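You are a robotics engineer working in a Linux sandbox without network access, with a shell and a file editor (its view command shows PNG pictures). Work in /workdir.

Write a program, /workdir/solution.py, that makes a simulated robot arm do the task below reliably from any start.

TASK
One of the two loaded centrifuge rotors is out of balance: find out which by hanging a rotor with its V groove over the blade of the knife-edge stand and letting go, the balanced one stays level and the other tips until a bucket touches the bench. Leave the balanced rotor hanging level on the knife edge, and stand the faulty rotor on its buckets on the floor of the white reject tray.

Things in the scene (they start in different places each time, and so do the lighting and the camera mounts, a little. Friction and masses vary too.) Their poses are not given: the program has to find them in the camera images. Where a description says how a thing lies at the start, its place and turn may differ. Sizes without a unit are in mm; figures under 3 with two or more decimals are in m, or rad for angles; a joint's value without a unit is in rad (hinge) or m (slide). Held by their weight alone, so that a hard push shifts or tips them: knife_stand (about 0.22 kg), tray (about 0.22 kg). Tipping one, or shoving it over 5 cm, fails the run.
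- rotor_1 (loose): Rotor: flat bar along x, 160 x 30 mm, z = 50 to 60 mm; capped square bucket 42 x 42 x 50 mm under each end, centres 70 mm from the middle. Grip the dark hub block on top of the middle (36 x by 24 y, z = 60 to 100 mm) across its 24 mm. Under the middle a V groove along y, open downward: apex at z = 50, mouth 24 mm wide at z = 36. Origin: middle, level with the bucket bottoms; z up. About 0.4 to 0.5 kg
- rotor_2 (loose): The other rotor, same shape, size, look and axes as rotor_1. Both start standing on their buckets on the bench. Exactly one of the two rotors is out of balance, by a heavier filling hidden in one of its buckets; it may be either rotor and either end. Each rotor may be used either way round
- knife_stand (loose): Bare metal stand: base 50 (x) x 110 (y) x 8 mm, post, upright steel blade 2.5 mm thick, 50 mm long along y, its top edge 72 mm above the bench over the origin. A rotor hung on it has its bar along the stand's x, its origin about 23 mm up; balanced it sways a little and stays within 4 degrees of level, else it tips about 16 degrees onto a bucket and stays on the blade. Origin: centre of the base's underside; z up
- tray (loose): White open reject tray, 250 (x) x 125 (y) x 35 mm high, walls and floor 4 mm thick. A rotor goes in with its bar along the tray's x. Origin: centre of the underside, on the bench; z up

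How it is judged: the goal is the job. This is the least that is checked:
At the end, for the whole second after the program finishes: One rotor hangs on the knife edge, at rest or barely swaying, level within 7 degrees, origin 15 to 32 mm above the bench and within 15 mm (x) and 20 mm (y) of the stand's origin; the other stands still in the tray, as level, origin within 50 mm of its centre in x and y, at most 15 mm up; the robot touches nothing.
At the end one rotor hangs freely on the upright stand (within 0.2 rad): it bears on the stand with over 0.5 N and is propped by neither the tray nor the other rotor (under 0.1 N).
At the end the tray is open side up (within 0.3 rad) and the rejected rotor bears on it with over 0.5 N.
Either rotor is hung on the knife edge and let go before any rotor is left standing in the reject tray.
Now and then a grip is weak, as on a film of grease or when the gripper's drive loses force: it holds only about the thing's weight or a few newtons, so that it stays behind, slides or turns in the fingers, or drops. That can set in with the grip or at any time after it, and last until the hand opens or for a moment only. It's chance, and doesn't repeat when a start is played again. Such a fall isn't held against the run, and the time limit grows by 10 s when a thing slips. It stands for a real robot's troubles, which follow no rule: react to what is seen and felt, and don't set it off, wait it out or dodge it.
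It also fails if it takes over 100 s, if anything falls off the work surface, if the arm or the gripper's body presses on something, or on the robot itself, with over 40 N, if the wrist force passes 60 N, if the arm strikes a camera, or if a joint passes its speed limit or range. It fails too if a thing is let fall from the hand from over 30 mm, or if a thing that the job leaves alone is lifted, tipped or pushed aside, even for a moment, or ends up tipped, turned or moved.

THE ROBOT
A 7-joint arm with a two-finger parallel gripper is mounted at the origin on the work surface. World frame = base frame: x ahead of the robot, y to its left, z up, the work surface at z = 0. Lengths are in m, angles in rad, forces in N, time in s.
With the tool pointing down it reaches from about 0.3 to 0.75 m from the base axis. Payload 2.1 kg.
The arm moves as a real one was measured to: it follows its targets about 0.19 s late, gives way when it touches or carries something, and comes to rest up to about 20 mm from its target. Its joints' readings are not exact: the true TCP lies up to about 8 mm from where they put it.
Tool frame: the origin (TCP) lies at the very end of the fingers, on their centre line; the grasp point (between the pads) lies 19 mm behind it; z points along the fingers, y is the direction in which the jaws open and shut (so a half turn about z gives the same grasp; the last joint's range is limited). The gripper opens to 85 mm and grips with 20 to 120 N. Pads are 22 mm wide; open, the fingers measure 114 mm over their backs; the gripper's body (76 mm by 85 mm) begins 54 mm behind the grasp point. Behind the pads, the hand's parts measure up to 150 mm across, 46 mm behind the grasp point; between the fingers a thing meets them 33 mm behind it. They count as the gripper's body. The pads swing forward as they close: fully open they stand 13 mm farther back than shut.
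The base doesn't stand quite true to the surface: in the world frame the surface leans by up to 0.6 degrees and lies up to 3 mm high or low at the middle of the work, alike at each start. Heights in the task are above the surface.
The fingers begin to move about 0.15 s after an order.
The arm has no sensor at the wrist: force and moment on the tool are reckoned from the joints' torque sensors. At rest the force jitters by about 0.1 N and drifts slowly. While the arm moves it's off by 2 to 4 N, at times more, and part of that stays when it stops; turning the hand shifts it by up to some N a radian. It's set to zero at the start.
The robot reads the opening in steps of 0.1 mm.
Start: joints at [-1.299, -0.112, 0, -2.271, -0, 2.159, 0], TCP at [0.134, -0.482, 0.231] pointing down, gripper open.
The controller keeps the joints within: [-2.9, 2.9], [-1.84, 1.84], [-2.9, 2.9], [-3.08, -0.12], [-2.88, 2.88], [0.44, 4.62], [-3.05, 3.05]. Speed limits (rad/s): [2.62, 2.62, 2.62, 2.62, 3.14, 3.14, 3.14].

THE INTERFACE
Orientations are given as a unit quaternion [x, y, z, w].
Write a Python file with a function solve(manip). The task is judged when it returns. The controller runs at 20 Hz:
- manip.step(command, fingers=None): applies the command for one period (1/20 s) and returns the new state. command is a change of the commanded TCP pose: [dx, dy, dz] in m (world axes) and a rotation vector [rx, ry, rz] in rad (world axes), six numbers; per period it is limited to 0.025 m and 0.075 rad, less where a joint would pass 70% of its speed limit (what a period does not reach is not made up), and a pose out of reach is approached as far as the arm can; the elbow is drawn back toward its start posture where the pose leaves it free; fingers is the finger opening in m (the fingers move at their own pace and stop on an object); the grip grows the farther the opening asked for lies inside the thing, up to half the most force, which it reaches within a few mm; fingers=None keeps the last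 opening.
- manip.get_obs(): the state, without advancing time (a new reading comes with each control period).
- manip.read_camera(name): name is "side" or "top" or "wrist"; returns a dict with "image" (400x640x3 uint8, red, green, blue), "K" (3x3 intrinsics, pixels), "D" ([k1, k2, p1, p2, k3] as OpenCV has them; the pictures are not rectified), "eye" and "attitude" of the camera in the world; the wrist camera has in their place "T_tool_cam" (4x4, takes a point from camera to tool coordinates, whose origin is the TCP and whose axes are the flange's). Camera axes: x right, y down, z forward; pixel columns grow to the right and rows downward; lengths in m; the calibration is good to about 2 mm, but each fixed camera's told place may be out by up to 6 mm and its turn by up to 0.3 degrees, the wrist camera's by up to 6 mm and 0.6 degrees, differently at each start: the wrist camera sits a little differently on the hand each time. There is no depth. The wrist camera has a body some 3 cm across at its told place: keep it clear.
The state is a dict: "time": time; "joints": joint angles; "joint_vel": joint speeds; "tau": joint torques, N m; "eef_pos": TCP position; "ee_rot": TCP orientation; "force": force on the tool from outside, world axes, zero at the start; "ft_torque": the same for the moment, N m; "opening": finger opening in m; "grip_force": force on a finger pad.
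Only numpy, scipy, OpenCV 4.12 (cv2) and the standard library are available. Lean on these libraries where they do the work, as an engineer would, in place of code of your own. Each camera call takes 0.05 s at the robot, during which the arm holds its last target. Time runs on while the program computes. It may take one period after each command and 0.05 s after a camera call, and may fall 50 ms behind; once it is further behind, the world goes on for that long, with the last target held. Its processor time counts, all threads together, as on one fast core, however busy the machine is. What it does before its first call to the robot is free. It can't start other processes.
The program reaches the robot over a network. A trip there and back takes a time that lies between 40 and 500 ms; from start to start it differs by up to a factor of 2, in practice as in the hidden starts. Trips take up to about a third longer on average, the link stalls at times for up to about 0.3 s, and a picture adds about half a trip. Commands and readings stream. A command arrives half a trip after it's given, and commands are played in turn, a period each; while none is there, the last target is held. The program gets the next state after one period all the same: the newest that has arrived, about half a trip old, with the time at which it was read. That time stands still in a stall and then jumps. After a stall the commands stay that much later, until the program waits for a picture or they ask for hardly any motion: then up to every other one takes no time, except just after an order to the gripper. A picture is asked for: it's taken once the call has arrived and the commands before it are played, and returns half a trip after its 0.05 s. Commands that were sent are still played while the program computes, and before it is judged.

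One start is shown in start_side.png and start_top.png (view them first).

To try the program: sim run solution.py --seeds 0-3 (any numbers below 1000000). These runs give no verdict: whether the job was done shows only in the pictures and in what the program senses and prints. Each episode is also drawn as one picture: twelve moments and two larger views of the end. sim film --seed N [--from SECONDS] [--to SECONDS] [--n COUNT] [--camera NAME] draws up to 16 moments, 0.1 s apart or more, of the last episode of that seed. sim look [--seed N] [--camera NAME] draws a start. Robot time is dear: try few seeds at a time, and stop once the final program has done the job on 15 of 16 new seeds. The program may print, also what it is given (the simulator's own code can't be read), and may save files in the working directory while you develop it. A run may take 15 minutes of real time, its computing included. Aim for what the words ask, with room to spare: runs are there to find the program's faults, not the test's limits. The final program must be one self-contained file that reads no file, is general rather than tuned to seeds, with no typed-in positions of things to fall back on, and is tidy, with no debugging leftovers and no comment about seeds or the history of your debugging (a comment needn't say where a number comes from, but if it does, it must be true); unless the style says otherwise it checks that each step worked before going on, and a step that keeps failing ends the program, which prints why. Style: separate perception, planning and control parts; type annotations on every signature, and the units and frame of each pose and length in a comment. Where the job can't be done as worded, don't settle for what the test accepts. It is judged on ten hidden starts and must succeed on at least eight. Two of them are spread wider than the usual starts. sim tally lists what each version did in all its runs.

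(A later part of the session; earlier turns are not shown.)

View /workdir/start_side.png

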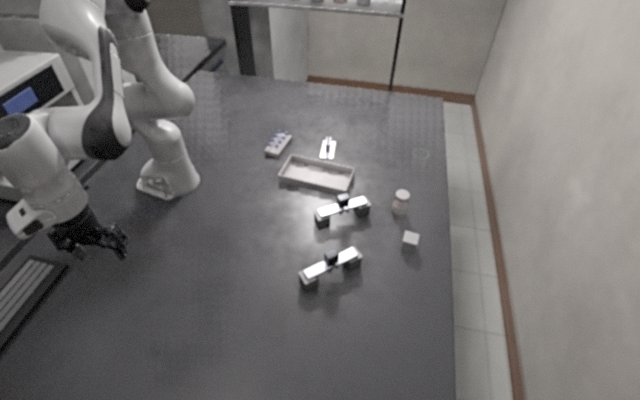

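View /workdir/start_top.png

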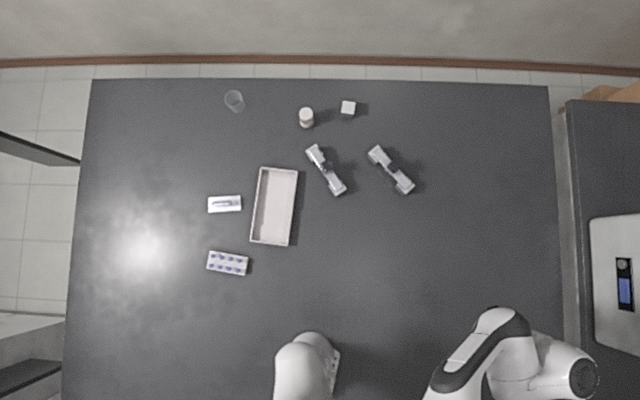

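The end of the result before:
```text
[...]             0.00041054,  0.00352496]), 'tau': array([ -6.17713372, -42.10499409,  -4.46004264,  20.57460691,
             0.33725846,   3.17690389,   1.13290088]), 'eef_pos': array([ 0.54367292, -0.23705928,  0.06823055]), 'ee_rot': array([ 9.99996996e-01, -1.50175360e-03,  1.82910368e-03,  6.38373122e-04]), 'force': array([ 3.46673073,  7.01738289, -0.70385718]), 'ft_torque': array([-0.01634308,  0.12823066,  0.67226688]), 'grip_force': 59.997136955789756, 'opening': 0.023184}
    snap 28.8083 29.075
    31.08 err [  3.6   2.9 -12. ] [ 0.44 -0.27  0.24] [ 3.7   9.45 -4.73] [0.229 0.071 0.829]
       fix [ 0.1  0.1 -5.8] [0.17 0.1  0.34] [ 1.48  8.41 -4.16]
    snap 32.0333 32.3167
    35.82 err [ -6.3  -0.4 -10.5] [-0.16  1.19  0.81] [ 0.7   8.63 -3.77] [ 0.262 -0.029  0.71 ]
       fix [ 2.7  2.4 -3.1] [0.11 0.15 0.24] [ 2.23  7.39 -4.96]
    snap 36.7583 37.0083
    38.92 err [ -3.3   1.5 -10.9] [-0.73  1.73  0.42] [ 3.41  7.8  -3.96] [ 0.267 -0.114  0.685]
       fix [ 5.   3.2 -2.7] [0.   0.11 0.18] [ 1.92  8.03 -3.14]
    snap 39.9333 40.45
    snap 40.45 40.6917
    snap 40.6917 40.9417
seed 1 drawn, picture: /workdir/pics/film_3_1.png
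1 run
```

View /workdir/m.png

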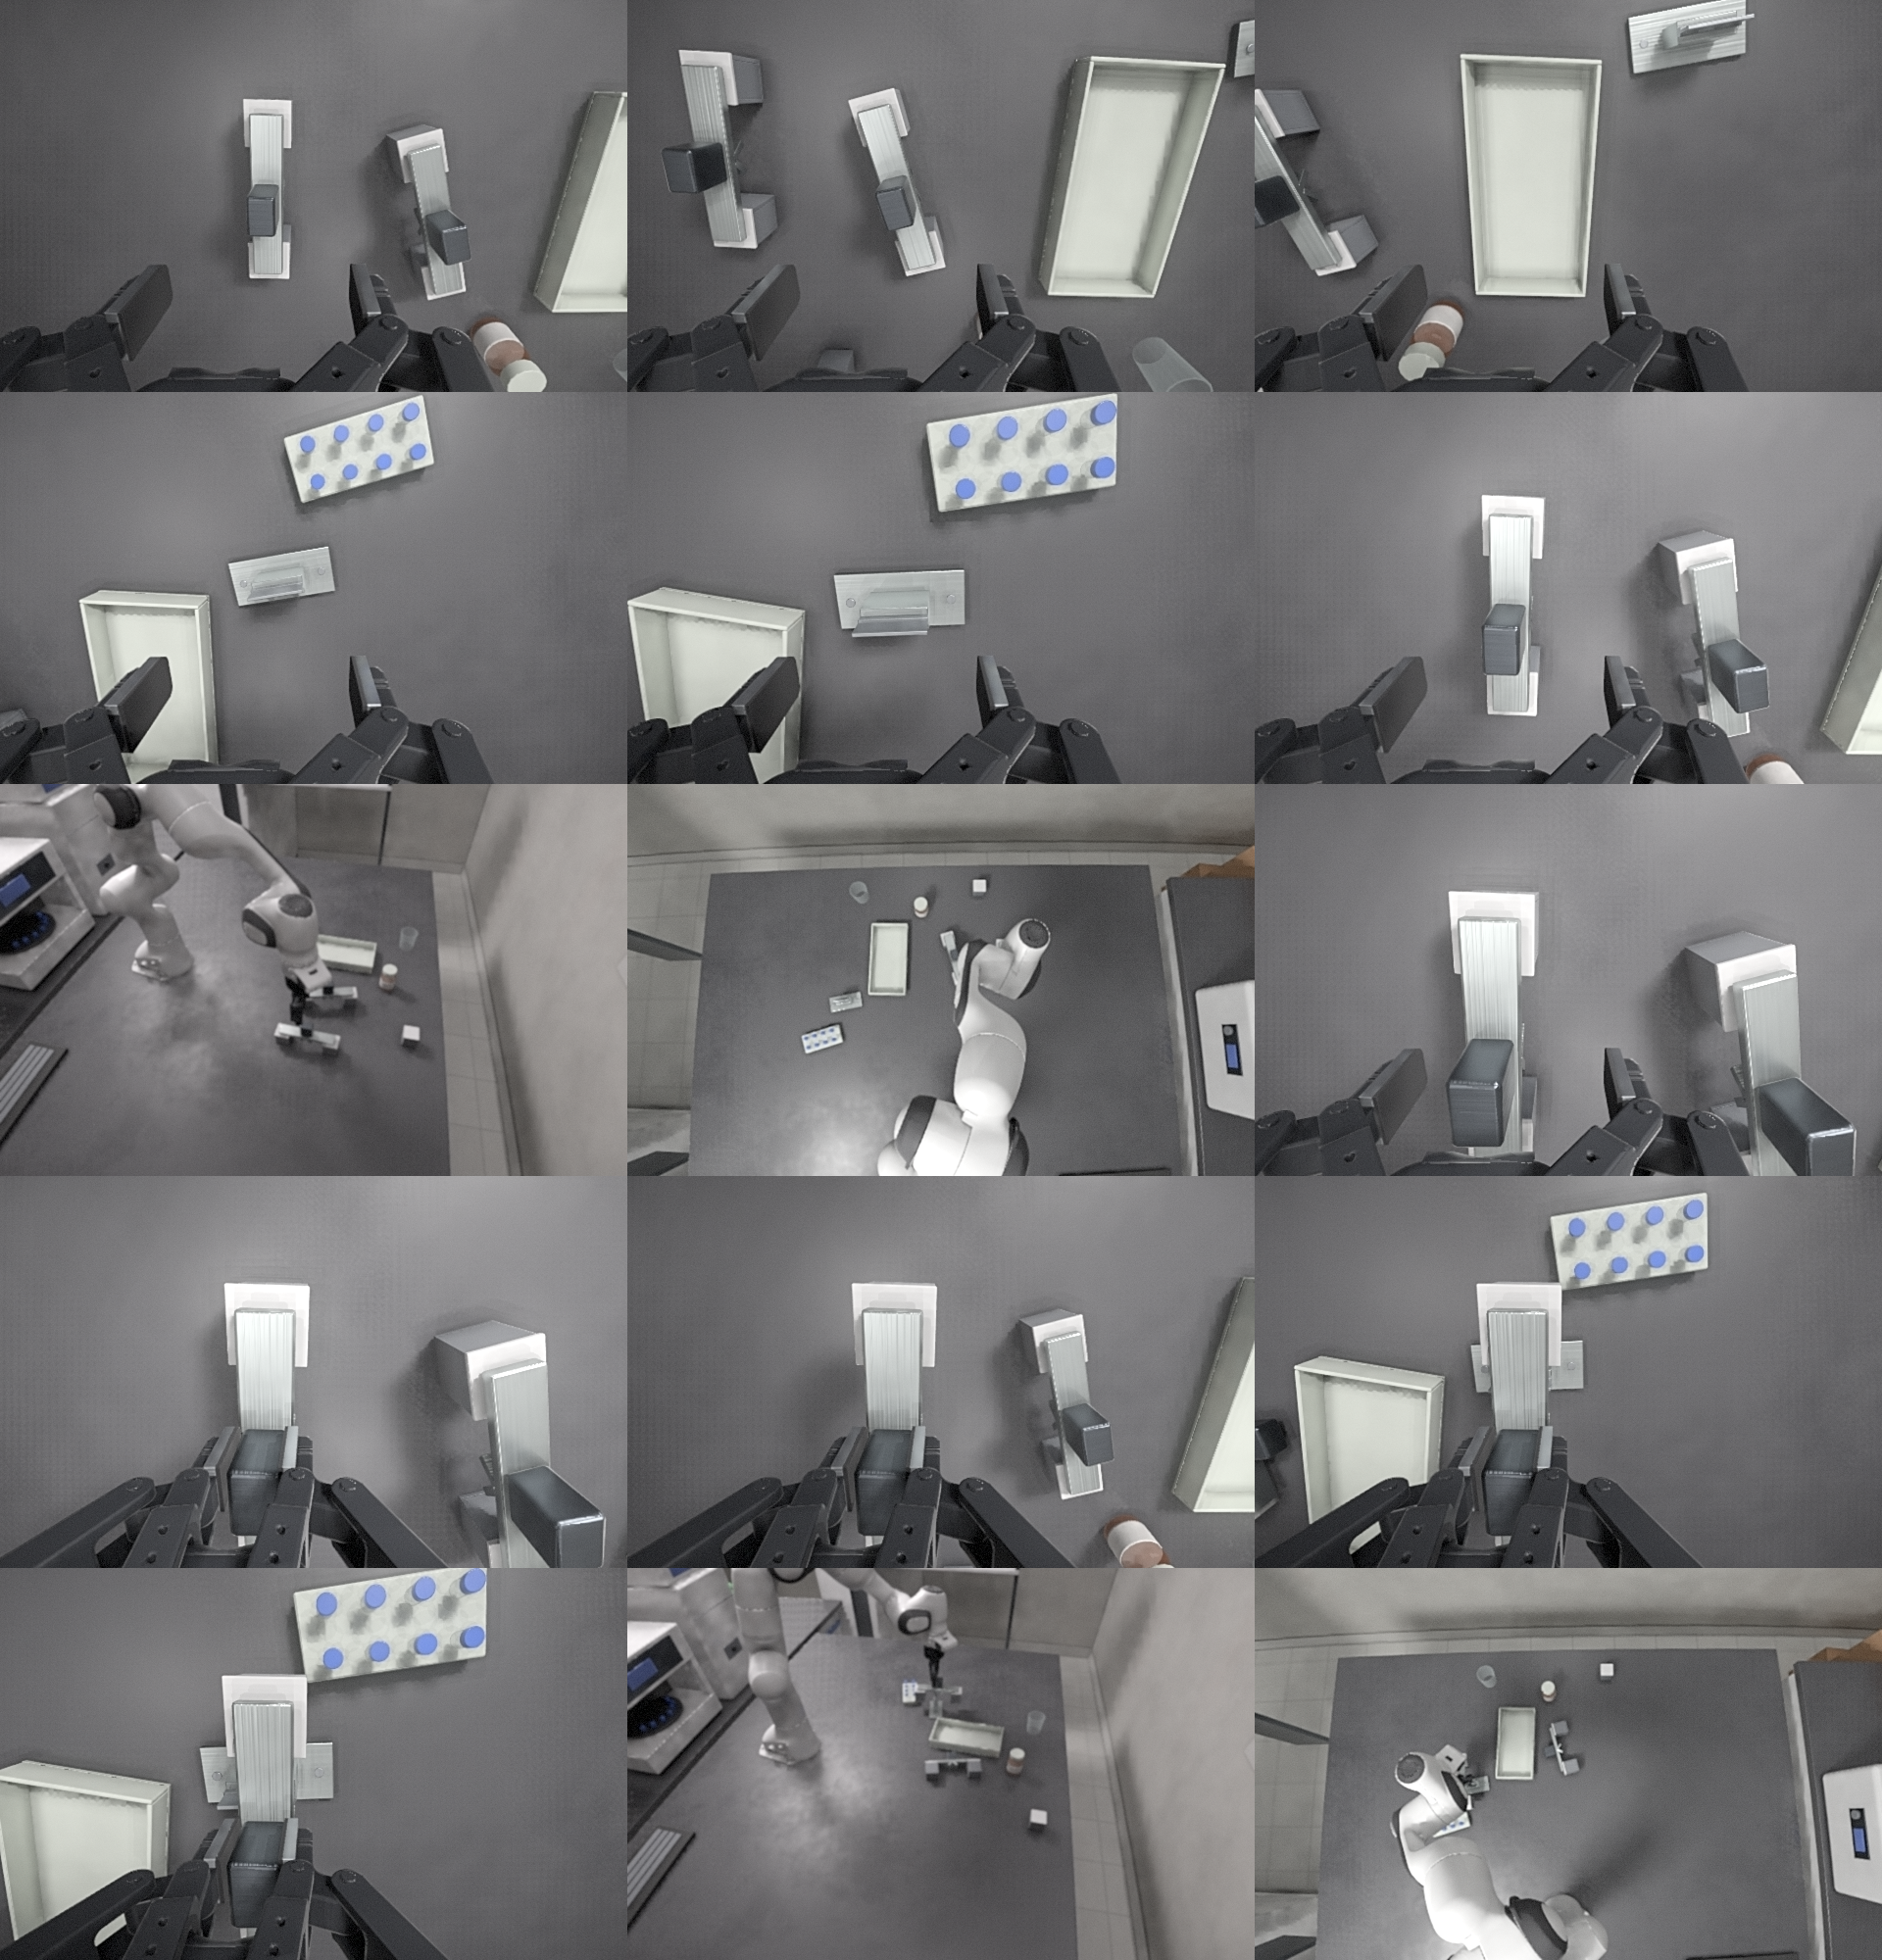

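```bash
cd /workdir; python3 -c "
import pickle,cv2,numpy as np
log,pics=pickle.load(open('data/p1.pkl','rb'))
im=[c['image'][...,::-1] for n,c,o in pics]
def z(i,x,y,w=200,h=240): return cv2.resize(im[i][y:y+h,x:x+w],(600,720),interpolation=cv2.INTER_CUBIC)
cv2.imwrite('m.png',np.vstack([np.hstack([z(1,10,30),z(4,180,100),z(2,350,0)]),np.hstack([z(8,150,100,240,288),z(9,420,130),z(12,170,90)])]))
for p,q,o in log[::3]: print('%.2f'%o['time'],(p*1e3).round(0),((o['eef_pos']-p)*1e3).round(1),o['force'].round(1),round(o['opening'],4),round(o['grip_force'],1))
"; python3 -c "import matplotlib; print(1)"
```

View /workdir/m.png

```text
0.23 [ 134. -482.  231.] [ 0.2  0.5 -2.1] [-0.2 -0.1 -0.1] 0.0854 0.0
0.37 [ 136. -481.  231.] [-1.7 -0.6 -2. ] [-0.   0.2 -0.2] 0.0854 0.0
0.51 [ 143. -477.  230.] [-8.8 -4.9 -1.5] [-0.1  0.4  0. ] 0.0854 0.0
0.68 [ 158. -468.  229.] [-23.3 -13.8  -0.3] [-0.1  0.2 -0.1] 0.0854 0.0
0.80 [ 181. -454.  227.] [-43.9 -27.1   1.4] [-1.   0.5 -0.6] 0.0854 0.0
0.97 [ 212. -435.  225.] [-61.9 -41.6   3.3] [-0.5  0.5  0.9] 0.0854 0.0
1.12 [ 249. -412.  222.] [-76.6 -53.6   3.2] [2.2 1.5 0. ] 0.0854 0.0
1.27 [ 292. -386.  219.] [-91.  -63.8   2.7] [-0.1  0.7 -0.4] 0.0854 0.0
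1.43 [ 338. -358.  216.] [-97.  -67.2   3.1] [ 1.7  3.  -0.4] 0.0854 0.0
1.57 [ 383. -331.  212.] [-100.   -67.4    4.8] [ 1.8  2.8 -0.6] 0.0854 0.0
1.70 [ 426. -305.  209.] [-107.   -67.6    7.9] [ 2.2  2.3 -0.4] 0.0854 0.0
1.88 [ 464. -282.  206.] [-96.8 -52.    7.7] [3.  5.2 0.3] 0.0854 0.0
2.02 [ 495. -263.  204.] [-87.  -40.6   7.4] [4.9 5.6 0.3] 0.0854 0.0
2.17 [ 518. -249.  202.] [-71.7 -30.    6.5] [ 3.1  6.2 -1.1] 0.0854 0.0
2.32 [ 532. -240.  201.] [-54.7 -21.1   4.3] [1.9 6.9 0.1] 0.0854 0.0
2.48 [ 540. -236.  200.] [-33.3 -10.7   0.9] [ 3.1  8.4 -0.8] 0.0854 0.0
2.62 [ 541. -235.  200.] [-16.7  -3.   -1.9] [ 4.5  7.7 -0.5] 0.0854 0.0
2.77 [ 541. -235.  200.] [-4.5  2.7 -3.8] [1.9 7.9 0.5] 0.0854 0.0
2.92 [ 541. -235.  200.] [ 0.6  3.8 -4.6] [ 1.3  7.3 -1. ] 0.0854 0.0
3.08 [ 541. -235.  200.] [ 1.2  2.2 -4.5] [1.6 8.2 1.2] 0.0854 0.0
3.22 [ 541. -235.  200.] [ 1.   0.9 -4.5] [2.7 8.1 0.5] 0.0854 0.0
3.38 [ 541. -235.  200.] [ 1.   0.4 -4.6] [1.6 8.5 0.2] 0.0854 0.0
3.52 [ 541. -235.  200.] [ 1.   0.1 -4.8] [ 3.3  9.2 -0.1] 0.0854 0.0
3.66 [ 541. -235.  200.] [ 0.9 -0.2 -4.9] [ 2.8  8.8 -0.9] 0.0854 0.0
4.10 [ 542. -232.  200.] [ 0.3 -3.7 -5.1] [ 1.8  9.6 -1.1] 0.0854 0.0
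4.24 [ 545. -218.  200.] [ -2.3 -17.9  -5.1] [ 1.9  9.3 -1. ] 0.0854 0.0
4.40 [ 550. -190.  200.] [ -6.9 -44.3  -5.2] [ 1.6  7.1 -0.8] 0.0854 0.0
4.53 [ 557. -154.  200.] [-10.2 -72.4  -5.3] [ 1.3  6.8 -0.4] 0.0854 0.0
4.69 [ 563. -117.  200.] [ -7.9 -85.3  -5.3] [2.9 6.8 0.4] 0.0854 0.0
4.84 [569. -89. 200.] [ -2.5 -78.1  -6. ] [3.6 7.2 0.7] 0.0854 0.0
5.00 [571. -75. 200.] [  3.4 -53.5  -7.1] [ 0.7  7.5 -0.2] 0.0854 0.0
5.14 [572. -72. 200.] [  8.1 -26.   -7.2] [3.9 9.8 0.9] 0.0854 0.0
5.30 [572. -72. 200.] [11.2 -4.9 -6.8] [1.3 8.6 1. ] 0.0854 0.0
5.45 [572. -72. 200.] [12.   0.8 -6.7] [1.5 6.6 1. ] 0.0854 0.0
5.59 [572. -72. 200.] [11.7 -1.1 -6.8] [0.6 8.  0.3] 0.0854 0.0
5.75 [572. -72. 200.] [11.3 -3.4 -7.1] [2.4 7.2 1.1] 0.0854 0.0
5.90 [572. -72. 200.] [11.3 -3.8 -7.3] [1.5 7.5 0.4] 0.0854 0.0
6.05 [572. -72. 200.] [11.3 -3.4 -7.3] [1.4 7.5 0.6] 0.0854 0.0
6.46 [572. -72. 200.] [11.3 -3.7 -7.2] [0.1 8.3 0. ] 0.0854 0.0
6.60 [572. -64. 200.] [ 10.9 -11.4  -7.2] [ 1.2  8.4 -0.1] 0.0854 0.0
6.75 [573. -38. 200.] [  9.7 -37.4  -7.2] [1.2 8.1 0.1] 0.0854 0.0
6.89 [575.   5. 200.] [  8.1 -77.7  -7.2] [ 1.9  6.5 -0.2] 0.0854 0.0
7.07 [578.  57. 200.] [   7.6 -108.4   -7.3] [0.9 4.1 0.9] 0.0854 0.0
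7.21 [580. 105. 200.] [   7.5 -117.8   -7.1] [1.1 6.3 1. ] 0.0854 0.0
7.36 [581. 137. 200.] [  4.7 -94.6  -6.5] [1.8 6.7 0.7] 0.0854 0.0
7.52 [582. 150. 200.] [ -1.3 -50.4  -4.8] [1.2 8.8 1.5] 0.0854 0.0
7.67 [582. 152. 200.] [ -3.5 -13.6  -2.2] [2.8 9.6 0.7] 0.0854 0.0
7.81 [582. 152. 200.] [-2.9  3.  -2.1] [2.3 8.5 0.4] 0.0854 0.0
7.97 [582. 152. 200.] [-0.9  5.1 -3.4] [4.3 6.  0.7] 0.0854 0.0
8.07 [582. 152. 200.] [ 0.5  2.5 -4.1] [2.2 9.8 1.1] 0.0854 0.0
8.22 [582. 152. 200.] [ 1.4  0.4 -4.3] [ 2.8  8.9 -0.1] 0.0854 0.0
8.42 [582. 152. 200.] [ 1.6  0.6 -4.2] [1.6 8.3 0.1] 0.0854 0.0
8.57 [582. 152. 200.] [ 1.6  0.6 -4.3] [1.4 7.8 0.6] 0.0854 0.0
8.99 [581. 152. 200.] [ 2.8 -1.  -4.5] [1.1 8.5 0.6] 0.0854 0.0
9.15 [573. 162. 200.] [ 11.3 -10.2  -4.5] [1.5 7.6 0.8] 0.0854 0.0
9.29 [552. 184. 200.] [ 32.2 -32.6  -4.6] [1.4 9.2 0.8] 0.0854 0.0
9.44 [521. 217. 200.] [ 61.1 -60.2  -4.7] [3.7 5.5 1. ] 0.0854 0.0
9.60 [488. 253. 200.] [ 84.7 -76.4  -6.8] [ 4.1  6.6 -0.1] 0.0854 0.0
9.75 [460. 283. 200.] [ 87.5 -73.1  -9.2] [2.1 8.2 1. ] 0.0854 0.0
9.88 [443. 301. 200.] [ 72.8 -55.2  -8.4] [ 3.2  8.  -0.2] 0.0854 0.0
10.03 [438. 307. 200.] [ 41.8 -24.9  -5.6] [ 3.1  8.2 -0.1] 0.0854 0.0
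10.18 [438. 307. 200.] [15.7 -3.1 -3.5] [ 2.9  9.7 -0.5] 0.0854 0.0
10.35 [438. 307. 200.] [ 4.   4.  -2.8] [2.  7.5 0.5] 0.0854 0.0
10.49 [438. 307. 200.] [ 3.7  2.7 -3.3] [3.5 9.5 1.6] 0.0854 0.0
10.65 [438. 307. 200.] [ 5.2  0.2 -3.7] [ 2.9  7.9 -0.7] 0.0854 0.0
10.80 [438. 307. 200.] [ 5.5 -0.1 -3.7] [ 3.5  7.  -0.2] 0.0854 0.0
10.95 [438. 307. 200.] [ 5.2  0.3 -3.8] [ 3.4  7.9 -1. ] 0.0854 0.0
11.10 [438. 307. 200.] [ 5.1  0.5 -3.9] [ 3.9  8.6 -1. ] 0.0854 0.0
11.49 [438. 307. 198.] [ 5.2  0.4 -1.8] [ 4.1  7.2 -0.7] 0.0854 0.0
11.68 [438. 307. 187.] [5.1 0.4 9.1] [ 4.1  7.2 -1. ] 0.0854 0.0
11.82 [438. 307. 167.] [ 5.2  0.5 28.1] [ 2.5  6.7 -0.3] 0.0854 0.0
11.97 [438. 307. 145.] [ 4.1  0.4 45.6] [2.6 7.6 1.3] 0.0854 0.0
12.12 [438. 307. 128.] [ 1.8  0.6 49.8] [2.3 8.2 0.4] 0.0854 0.0
12.27 [438. 307. 121.] [ 0.2  0.7 37.5] [2.4 8.9 0.9] 0.0854 0.0
12.43 [438. 307. 120.] [-0.7  0.7 13.7] [0.5 6.3 1.7] 0.0854 0.0
12.55 [438. 307. 120.] [-0.9  0.9  2.1] [ 3.2  7.4 -0.6] 0.0854 0.0
12.73 [438. 307. 120.] [-0.8  1.  -3.6] [1.4 8.6 0.5] 0.0854 0.0
12.88 [438. 307. 120.] [-0.7  1.3 -3.6] [ 1.4  8.7 -0.1] 0.0854 0.0
13.03 [438. 307. 120.] [-0.7  1.3 -3.6] [2.1 7.9 0.4] 0.0854 0.0
13.17 [438. 307. 120.] [-0.6  1.1 -3.7] [1.7 7.8 0.3] 0.0854 0.0
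13.33 [438. 307. 120.] [-0.4  0.9 -3.7] [2.3 8.6 0.5] 0.0854 0.0
13.47 [438. 306. 122.] [-0.6  1.4 -6.3] [2.6 8.9 1.2] 0.0854 0.0
13.62 [438. 306. 124.] [-0.7  1.6 -7.6] [2.6 8.7 0.4] 0.0854 0.0
13.78 [438. 306. 124.] [ 1.7  3.  -6.8] [ 2.3  8.2 -2. ] 0.0854 0.0
13.93 [438. 306. 124.] [ 3.8  3.6 -6.2] [ 1.1  9.  -2.1] 0.0854 0.0
14.08 [438. 306. 124.] [ 4.2  3.5 -6.1] [ 1.6  9.1 -0.2] 0.0854 0.0
14.23 [438. 306. 124.] [ 4.2  3.5 -6.1] [ 2.1  9.4 -0.3] 0.0854 0.0
14.38 [437. 305. 125.] [ 5.7  4.4 -7. ] [ 1.1  9.  -0.6] 0.0854 0.0
14.51 [434. 303. 126.] [ 8.8  6.1 -8.6] [ 1.2  9.2 -0.8] 0.0854 0.0
14.68 [434. 303. 126.] [ 8.6  5.7 -8.6] [ 2.   9.7 -0.4] 0.0854 0.0
14.83 [434. 303. 126.] [ 6.6  4.1 -7.7] [ 2.6  9.9 -0.3] 0.0854 0.0
14.98 [434. 303. 126.] [ 5.3  3.1 -6.4] [ 2.3  7.6 -0. ] 0.0854 0.0
15.12 [434. 303. 126.] [ 4.9  2.7 -5.8] [1.4 6.6 1. ] 0.0854 0.0
15.28 [434. 303. 126.] [ 4.9  2.6 -5.8] [ 1.6  7.5 -0.9] 0.0854 0.0
15.70 [434. 303. 130.] [ 4.7  2.2 -9.5] [ 1.7  7.1 -0.8] 0.0854 0.0
15.85 [435. 304. 146.] [  3.8   1.4 -26.3] [ 1.4  7.4 -0.9] 0.0854 0.0
16.00 [436. 305. 172.] [  3.1   0.2 -49.7] [ 1.3  7.3 -0. ] 0.0854 0.0
16.13 [438. 306. 192.] [  4.4  -0.1 -62.8] [ 1.6  7.4 -2.5] 0.0854 0.0
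16.30 [438. 307. 200.] [  5.2  -0.8 -47.5] [ 2.1  8.9 -1. ] 0.0854 0.0
16.42 [438. 307. 200.] [  6.3   0.3 -26.8] [2.7 7.6 2. ] 0.0854 0.0
16.59 [439. 302. 200.] [ 6.2  5.9 -6.2] [2.4 8.6 1.3] 0.0854 0.0
16.75 [442. 285. 200.] [ 2.6 22.9 -3.9] [1.  7.8 0.5] 0.0854 0.0
16.90 [449. 251. 200.] [-2.6 54.2 -4.1] [ 2.1  8.3 -0.7] 0.0854 0.0
17.05 [458. 200. 200.] [-7.5 94.9 -5.3] [2.7 9.9 0.7] 0.0854 0.0
17.18 [471. 135. 200.] [-12.9 136.   -7.7] [ 1.  11.1 -1.2] 0.0854 0.0
17.35 [485.  61. 200.] [-13.7 155.2  -8.3] [ 3.8  9.2 -0.3] 0.0854 0.0
17.50 [499. -14. 200.] [-14.8 163.8  -6.6] [ 3.3  7.4 -2. ] 0.0854 0.0
17.62 [513. -86. 200.] [-18.3 171.6  -4.7] [ 2.3  8.4 -0.5] 0.0854 0.0
17.80 [ 525. -146.  200.] [-22.3 143.4  -3.9] [1.1 6.6 1.4] 0.0854 0.0
17.93 [ 533. -192.  200.] [-28.4 130.6  -1.6] [1.8 7.6 0. ] 0.0854 0.0
18.08 [ 539. -220.  200.] [-25.5  92.    2.2] [ 2.8  6.9 -1.1] 0.0854 0.0
18.23 [ 541. -233.  200.] [-18.8  54.3   2.3] [3.8 7.3 0.7] 0.0854 0.0
18.40 [ 541. -235.  200.] [-10.9  19.4  -0.6] [ 2.7  6.5 -1. ] 0.0854 0.0
18.54 [ 541. -235.  199.] [-5.9  2.8 -2.7] [ 2.7  6.8 -0.6] 0.0854 0.0
18.68 [ 541. -235.  193.] [-2.5 -1.2  2.5] [ 3.3  7.4 -0.3] 0.0854 0.0
18.84 [ 541. -235.  178.] [-0.2  0.9 17.1] [2.4 6.6 0.8] 0.0854 0.0
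18.99 [ 541. -235.  158.] [-0.1  2.2 34.5] [2.7 5.9 1.4] 0.0854 0.0
19.14 [ 541. -235.  141.] [-2.1  2.6 43.6] [2.1 7.7 1.3] 0.0854 0.0
19.27 [ 541. -235.  132.] [-2.5  2.  39.6] [ 4.7  6.6 -1. ] 0.0854 0.0
19.43 [ 541. -235.  130.] [-1.7  1.6 20.2] [ 2.2  7.5 -0.5] 0.0854 0.0
19.59 [ 541. -235.  130.] [-1.7  1.4  3. ] [ 1.4  8.  -0.8] 0.0854 0.0
19.74 [ 541. -235.  130.] [-1.5  1.3 -3.3] [ 1.8  6.4 -1.7] 0.0854 0.0
19.90 [ 541. -235.  130.] [-1.1  1.5 -3.8] [ 2.7  6.2 -1. ] 0.0854 0.0
20.05 [ 541. -235.  130.] [-0.8  1.8 -4.2] [ 1.7  6.3 -1. ] 0.0854 0.0
20.19 [ 541. -235.  130.] [-0.6  2.3 -4.5] [2.3 7.3 0.2] 0.0854 0.0
20.35 [ 541. -235.  130.] [-0.3  2.8 -4.9] [ 1.9  7.8 -1.6] 0.0854 0.0
20.50 [ 541. -236.  132.] [-0.1  4.3 -6.8] [ 2.9  6.7 -0.9] 0.0854 0.0
20.63 [ 542. -238.  135.] [ -0.1   6.7 -10.4] [3.2 5.3 0.5] 0.0854 0.0
20.80 [ 542. -238.  135.] [  1.4   6.  -10.2] [3.2 6.1 0.6] 0.0854 0.0
20.94 [ 542. -238.  135.] [ 3.6  3.3 -8.6] [2.3 9.  0.4] 0.0854 0.0
21.09 [ 542. -238.  135.] [ 3.7  1.9 -7.2] [3.2 6.  0.4] 0.0854 0.0
21.25 [ 542. -238.  135.] [ 3.9  2.  -6.7] [ 3.3  6.9 -1.1] 0.0854 0.0
21.40 [ 542. -238.  135.] [ 4.   2.4 -6.9] [2.6 7.3 0.2] 0.0854 0.0
21.55 [ 537. -237.  137.] [ 8.2  1.7 -8.9] [2.9 8.1 0.7] 0.0854 0.0
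21.69 [ 537. -237.  137.] [ 8.2  1.5 -8.9] [2.  7.4 0.5] 0.0854 0.0
21.85 [ 537. -237.  137.] [ 7.1  1.  -8.2] [2.3 8.9 0.7] 0.0854 0.0
21.99 [ 537. -237.  137.] [ 5.9  1.3 -7. ] [ 1.6  7.2 -1.9] 0.0854 0.0
22.15 [ 537. -237.  137.] [ 5.4  1.6 -6.3] [ 2.6  7.6 -0.3] 0.0854 0.0
22.30 [ 537. -237.  137.] [ 5.2  1.7 -6.4] [2.7 7.3 0.3] 0.0854 0.0
22.45 [ 537. -237.  137.] [ 5.9  1.2 -6.3] [2.3 7.4 0. ] 0.0854 0.0
22.60 [ 536. -236.  136.] [ 6.3  1.  -6.2] [2.1 8.1 0.8] 0.0854 0.0
22.73 [ 536. -236.  136.] [ 6.1  1.  -6.4] [2.9 8.4 0.5] 0.0854 0.0
22.90 [ 536. -236.  136.] [ 5.4  1.2 -6.9] [3.7 8.4 1.2] 0.0854 0.0
23.05 [ 536. -236.  136.] [ 5.2  1.4 -6.9] [2.2 9.6 1.4] 0.0854 0.0
23.20 [ 536. -236.  136.] [ 5.2  1.4 -6.8] [2.8 9.5 1.4] 0.0854 0.0
24.07 [ 536. -236.  136.] [ 5.2  1.4 -6.7] [3.2 9.  0.7] 0.0854 0.0
24.18 [ 537. -236.  133.] [ 4.9  1.3 -2.8] [3.1 9.1 0.8] 0.0854 0.0
24.37 [ 537. -236.  120.] [3.9 1.  9.2] [2.8 9.4 0.3] 0.0854 0.0
24.52 [ 539. -236.  102.] [ 2.1  0.9 26.3] [ 3.8  8.5 -0.2] 0.0854 0.0
24.68 [ 540. -235.   84.] [-1.1  1.7 39.3] [1.5 8.7 1.9] 0.0854 0.0
24.81 [ 541. -235.   72.] [-3.1  2.4 40.2] [3.1 7.1 1.1] 0.0854 0.0
24.97 [ 541. -235.   68.] [-3.5  2.9 23.9] [ 0.8  7.8 -0.3] 0.0854 0.0
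25.12 [ 541. -235.   68.] [-4.3  3.6  5.1] [2.7 7.9 0.8] 0.0854 0.0
25.27 [ 541. -235.   68.] [-5.1  4.2 -3.8] [ 2.6  8.2 -0.8] 0.0854 0.0
25.42 [ 541. -235.   68.] [-5.   4.3 -4.9] [2.2 7.3 0.4] 0.0854 0.0
25.55 [ 541. -235.   68.] [-4.4  4.1 -4.5] [ 3.   7.5 -1.1] 0.0854 0.0
25.68 [ 541. -235.   68.] [-4.2  4.1 -4.3] [ 3.4  8.1 -0.6] 0.0854 0.0
25.88 [ 541. -235.   68.] [-4.1  4.2 -4.3] [ 3.3  8.6 -0.3] 0.0854 0.0
26.02 [ 541. -235.   68.] [-4.1  4.3 -4.4] [ 3.7  7.7 -0.6] 0.0854 0.0
26.18 [ 546. -239.   72.] [-8.2  8.7 -8.7] [ 2.9  7.9 -0.9] 0.0854 0.0
26.28 [ 546. -239.   72.] [-8.1  8.7 -8.7] [ 3.1  7.7 -1.1] 0.0854 0.0
26.48 [ 546. -239.   72.] [-4.6  6.4 -6.9] [ 2.4  7.5 -0.6] 0.0854 0.0
26.62 [ 546. -239.   72.] [-3.2  5.  -5.8] [3.  7.6 0.4] 0.0854 0.0
26.76 [ 546. -239.   72.] [-3.1  4.7 -5.7] [2.4 6.9 0.8] 0.0854 0.0
26.80 [ 546. -239.   72.] [-3.1  4.6 -5.7] [2.5 6.8 1. ] 0.0854 0.0
27.42 [ 546. -239.   72.] [-3.2  4.5 -5.7] [ 2.5  7.  -0.2] 0.0854 0.0
27.57 [ 546. -239.   72.] [-3.2  4.5 -5.7] [ 2.3  6.9 -0.2] 0.0854 0.0
27.71 [ 546. -239.   72.] [-3.2  4.5 -5.7] [2.6 6.9 0.1] 0.0698 0.0
27.87 [ 546. -239.   72.] [-2.8  3.6 -5.3] [ 3.6  7.1 -0. ] 0.0465 0.6
28.00 [ 546. -239.   72.] [-2.4  1.6 -4.5] [3.  6.5 1.7] 0.0256 0.5
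28.17 [ 546. -239.   72.] [-1.8  1.9 -4.1] [ 3.3  7.1 -0.8] 0.0232 60.0
28.32 [ 546. -239.   72.] [-1.8  1.9 -4.1] [ 3.6  7.3 -1. ] 0.0232 60.0
28.46 [ 546. -239.   72.] [-1.8  1.9 -4.1] [ 3.4  7.1 -0.9] 0.0232 60.0
28.61 [ 546. -239.   72.] [-1.8  1.9 -4.1] [ 3.4  7.1 -0.8] 0.0232 60.0
28.73 [ 546. -239.   72.] [-1.8  1.9 -4.1] [ 3.4  7.2 -0.9] 0.0232 60.0
29.19 [ 545. -239.   73.] [-1.8  1.9 -5. ] [ 3.6  7.4 -0.5] 0.0232 60.0
29.34 [ 545. -239.   82.] [ -1.4   1.5 -14.3] [ 3.3  7.3 -0.5] 0.0232 60.0
29.49 [ 544. -238.  103.] [ -0.5   0.6 -35.1] [ 3.5  7.4 -0.3] 0.0232 60.0
29.64 [ 543. -236.  130.] [  0.9  -0.4 -61.7] [ 3.4  6.8 -4.4] 0.0232 59.4
29.79 [ 542. -235.  154.] [  3.8  -0.1 -79.4] [ 2.8  7.8 -5.8] 0.0232 59.3
29.93 [ 542. -235.  167.] [  5.5   0.6 -72.8] [ 1.8  7.5 -5. ] 0.0232 59.3
30.09 [ 541. -235.  170.] [  6.3   1.3 -43.7] [ 1.8  8.1 -4.7] 0.0232 59.4
30.23 [ 541. -235.  170.] [  5.4   2.2 -21.3] [ 3.3  8.2 -3.2] 0.0232 59.4
30.38 [ 541. -235.  170.] [  4.3   2.8 -12. ] [ 3.3  9.3 -2.6] 0.0232 59.4
30.54 [ 541. -235.  170.] [  3.8   2.9 -11.9] [ 3.8  9.7 -4.2] 0.0232 59.4
30.69 [ 541. -235.  170.] [  3.6   2.9 -12. ] [ 3.5  9.6 -4.6] 0.0232 59.4
30.82 [ 541. -235.  170.] [  3.6   2.9 -12. ] [ 3.8  9.6 -4.6] 0.0232 59.3
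30.95 [ 541. -235.  170.] [  3.6   2.9 -12. ] [ 3.7  9.5 -4.6] 0.0232 59.3
31.14 [ 540. -236.  174.] [  4.8   3.9 -16. ] [ 3.6  9.4 -4.7] 0.0232 59.4
31.29 [ 538. -238.  182.] [  7.3   5.8 -23.9] [ 3.6  9.1 -4.5] 0.0232 59.4
31.44 [ 538. -238.  182.] [  6.6   5.4 -24. ] [ 2.3  8.3 -3.8] 0.0232 59.3
31.58 [ 538. -238.  182.] [  4.5   4.  -21.9] [ 0.8  7.7 -3.3] 0.0232 59.3
31.73 [ 538. -238.  182.] [  3.9   3.1 -18.8] [ 1.7  7.5 -4.4] 0.0232 59.4
31.88 [ 538. -238.  182.] [  3.8   3.  -17.8] [ 0.6  8.  -4. ] 0.0232 59.4
32.03 [ 538. -238.  182.] [  3.8   3.  -17.8] [ 1.5  8.4 -4.2] 0.0232 59.3
32.46 [ 538. -237.  182.] [  3.9   1.9 -17.8] [ 1.1  8.5 -4. ] 0.0232 59.4
32.62 [ 536. -230.  182.] [  5.2  -4.8 -17.6] [ 0.9  8.3 -4. ] 0.0232 59.4
32.77 [ 533. -214.  181.] [  8.2 -20.4 -17.3] [ 0.5  7.9 -4. ] 0.0232 59.3
32.91 [ 528. -187.  181.] [ 14.2 -44.  -16.7] [ 3.5  6.8 -4. ] 0.0232 59.4
33.07 [ 521. -149.  180.] [ 22.1 -69.9 -15.8] [ 2.6  6.8 -3.1] 0.0232 59.4
33.22 [ 513. -101.  179.] [ 27.8 -92.2 -15.4] [ 3.1  6.  -4.3] 0.0232 59.4
33.35 [503. -46. 178.] [  32.4 -113.   -14.2] [ 2.2  7.9 -4.6] 0.0232 59.4
33.51 [492.  14. 176.] [  34.3 -122.9  -12. ] [ 4.1  6.3 -3.9] 0.0232 59.2
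33.64 [480.  75. 175.] [  36.5 -136.2   -9.9] [ 3.7  5.9 -4.5] 0.0232 59.4
33.82 [470. 134. 174.] [  32.2 -123.3   -9.2] [ 1.5  7.1 -5.1] 0.0231 59.7
33.96 [460. 187. 173.] [  28.2 -117.1   -8.7] [ 4.6  6.3 -5.9] 0.0231 59.6
34.10 [452. 232. 172.] [  22.8 -105.6   -8.2] [ 1.7  8.1 -4.5] 0.0231 59.7
34.25 [445. 266. 171.] [ 13.7 -87.4  -7.1] [ 2.7  8.2 -3. ] 0.0231 59.6
34.42 [441. 289. 170.] [  0.9 -62.5  -6. ] [ 1.8 10.1 -4.4] 0.0231 59.7
34.56 [439. 302. 170.] [ -5.4 -42.2  -5.2] [ 2.4 10.7 -3.9] 0.0231 59.6
34.71 [438. 306. 170.] [ -8.2 -21.7  -6. ] [ 3.1  8.5 -6.3] 0.0231 59.7
34.87 [438. 307. 170.] [-9.6 -5.8 -8.1] [ 2.3 10.  -5. ] 0.0231 59.6
35.01 [438. 307. 170.] [-9.4  0.4 -9.6] [ 0.7  8.  -3.3] 0.0231 59.7
35.15 [438. 307. 170.] [ -8.1   0.9 -10.2] [ 1.6  9.  -3.1] 0.0231 59.6
35.30 [438. 307. 170.] [ -6.9  -0.2 -10.2] [ 1.8  8.3 -4.1] 0.0231 59.6
35.46 [438. 307. 170.] [ -6.5  -0.4 -10.2] [ 0.5  7.5 -4.4] 0.0231 59.7
35.61 [438. 307. 170.] [ -6.5  -0.3 -10.4] [ 0.9  7.7 -4.8] 0.0231 59.7
35.77 [438. 307. 170.] [ -6.4  -0.4 -10.5] [ 0.5  8.5 -3.6] 0.0231 59.7
35.92 [442. 307. 177.] [-10.4  -0.8 -17.5] [ 1.   8.1 -3.4] 0.0231 59.7
36.06 [444. 307. 180.] [-12.3  -1.1 -21.1] [ 1.   8.2 -3.2] 0.0231 59.6
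36.21 [444. 307. 180.] [ -9.6  -0.3 -18.8] [ 1.1  8.9 -3.8] 0.0231 59.7
36.35 [444. 307. 180.] [ -5.1   1.5 -14.7] [ 3.8  9.  -3.7] 0.0231 59.6
36.51 [444. 307. 180.] [ -3.5   1.9 -13.4] [ 2.1  7.4 -5.6] 0.0231 59.7
36.67 [444. 307. 180.] [ -3.6   1.9 -13.5] [ 2.2  7.5 -5.3] 0.0231 59.6
37.05 [444. 307. 180.] [ -3.5   1.7 -13.7] [ 2.4  6.5 -4. ] 0.0231 59.6
37.22 [444. 307. 177.] [ -3.2   1.7 -10.3] [ 2.4  6.9 -4.4] 0.0231 59.7
37.38 [443. 307. 166.] [-2.   1.8  0.4] [ 2.1  7.4 -4.9] 0.0231 59.7
37.52 [441. 307. 150.] [-0.3  1.7 16.3] [ 2.6  7.5 -4.4] 0.0231 59.7
37.67 [439. 307. 134.] [ 0.2  1.5 28.3] [ 3.1  9.2 -3.5] 0.0231 59.7
37.81 [438. 307. 124.] [-0.   1.7 28.3] [ 2.2  8.6 -3.3] 0.0231 59.7
37.98 [438. 307. 120.] [-1.9  1.8 11.9] [ 1.8  9.3 -5. ] 0.0231 59.6
38.12 [438. 307. 120.] [-3.5  1.8 -2.5] [ 2.4  9.3 -4.4] 0.0231 59.6
38.27 [438. 307. 120.] [ -3.9   1.9 -10.1] [ 5.6  8.2 -4.6] 0.0231 59.7
38.41 [438. 307. 120.] [ -3.7   1.8 -10.7] [ 3.7  5.9 -5.1] 0.0231 59.7
38.57 [438. 307. 120.] [ -3.5   1.8 -10.7] [ 3.4  7.1 -4.7] 0.0231 59.7
38.73 [438. 307. 120.] [ -3.4   1.7 -10.8] [ 3.4  7.8 -3.6] 0.0231 59.6
38.88 [438. 307. 120.] [ -3.3   1.6 -10.9] [ 3.3  7.8 -3.9] 0.0231 59.7
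38.92 [438. 307. 120.] [ -3.3   1.5 -10.9] [ 3.4  7.8 -4. ] 0.0231 59.7
39.17 [441. 305. 131.] [ -6.5   2.9 -21.8] [ 3.1  9.1 -3.5] 0.0231 59.7
39.30 [441. 305. 131.] [ -6.5   2.9 -21.8] [ 3.2  8.9 -3.5] 0.0231 59.7
39.47 [441. 305. 131.] [ -6.4   2.8 -21.8] [ 2.4  8.9 -3.6] 0.0231 59.6
39.58 [441. 305. 131.] [ -4.5   3.6 -21.2] [ 2.5  8.6 -4.4] 0.0231 59.6
39.77 [441. 305. 131.] [  0.5   4.6 -16.4] [ 2.5  8.5 -5.5] 0.0231 59.7
39.85 [441. 305. 131.] [  1.4   4.6 -14.6] [-0.1  7.7 -4.6] 0.0231 59.7
Traceback (most recent call last):
  File "<string>", line 1, in <module>
    import matplotlib; print(1)
    ^^^^^^^^^^^^^^^^^
ModuleNotFoundError: No module named 'matplotlib'
```

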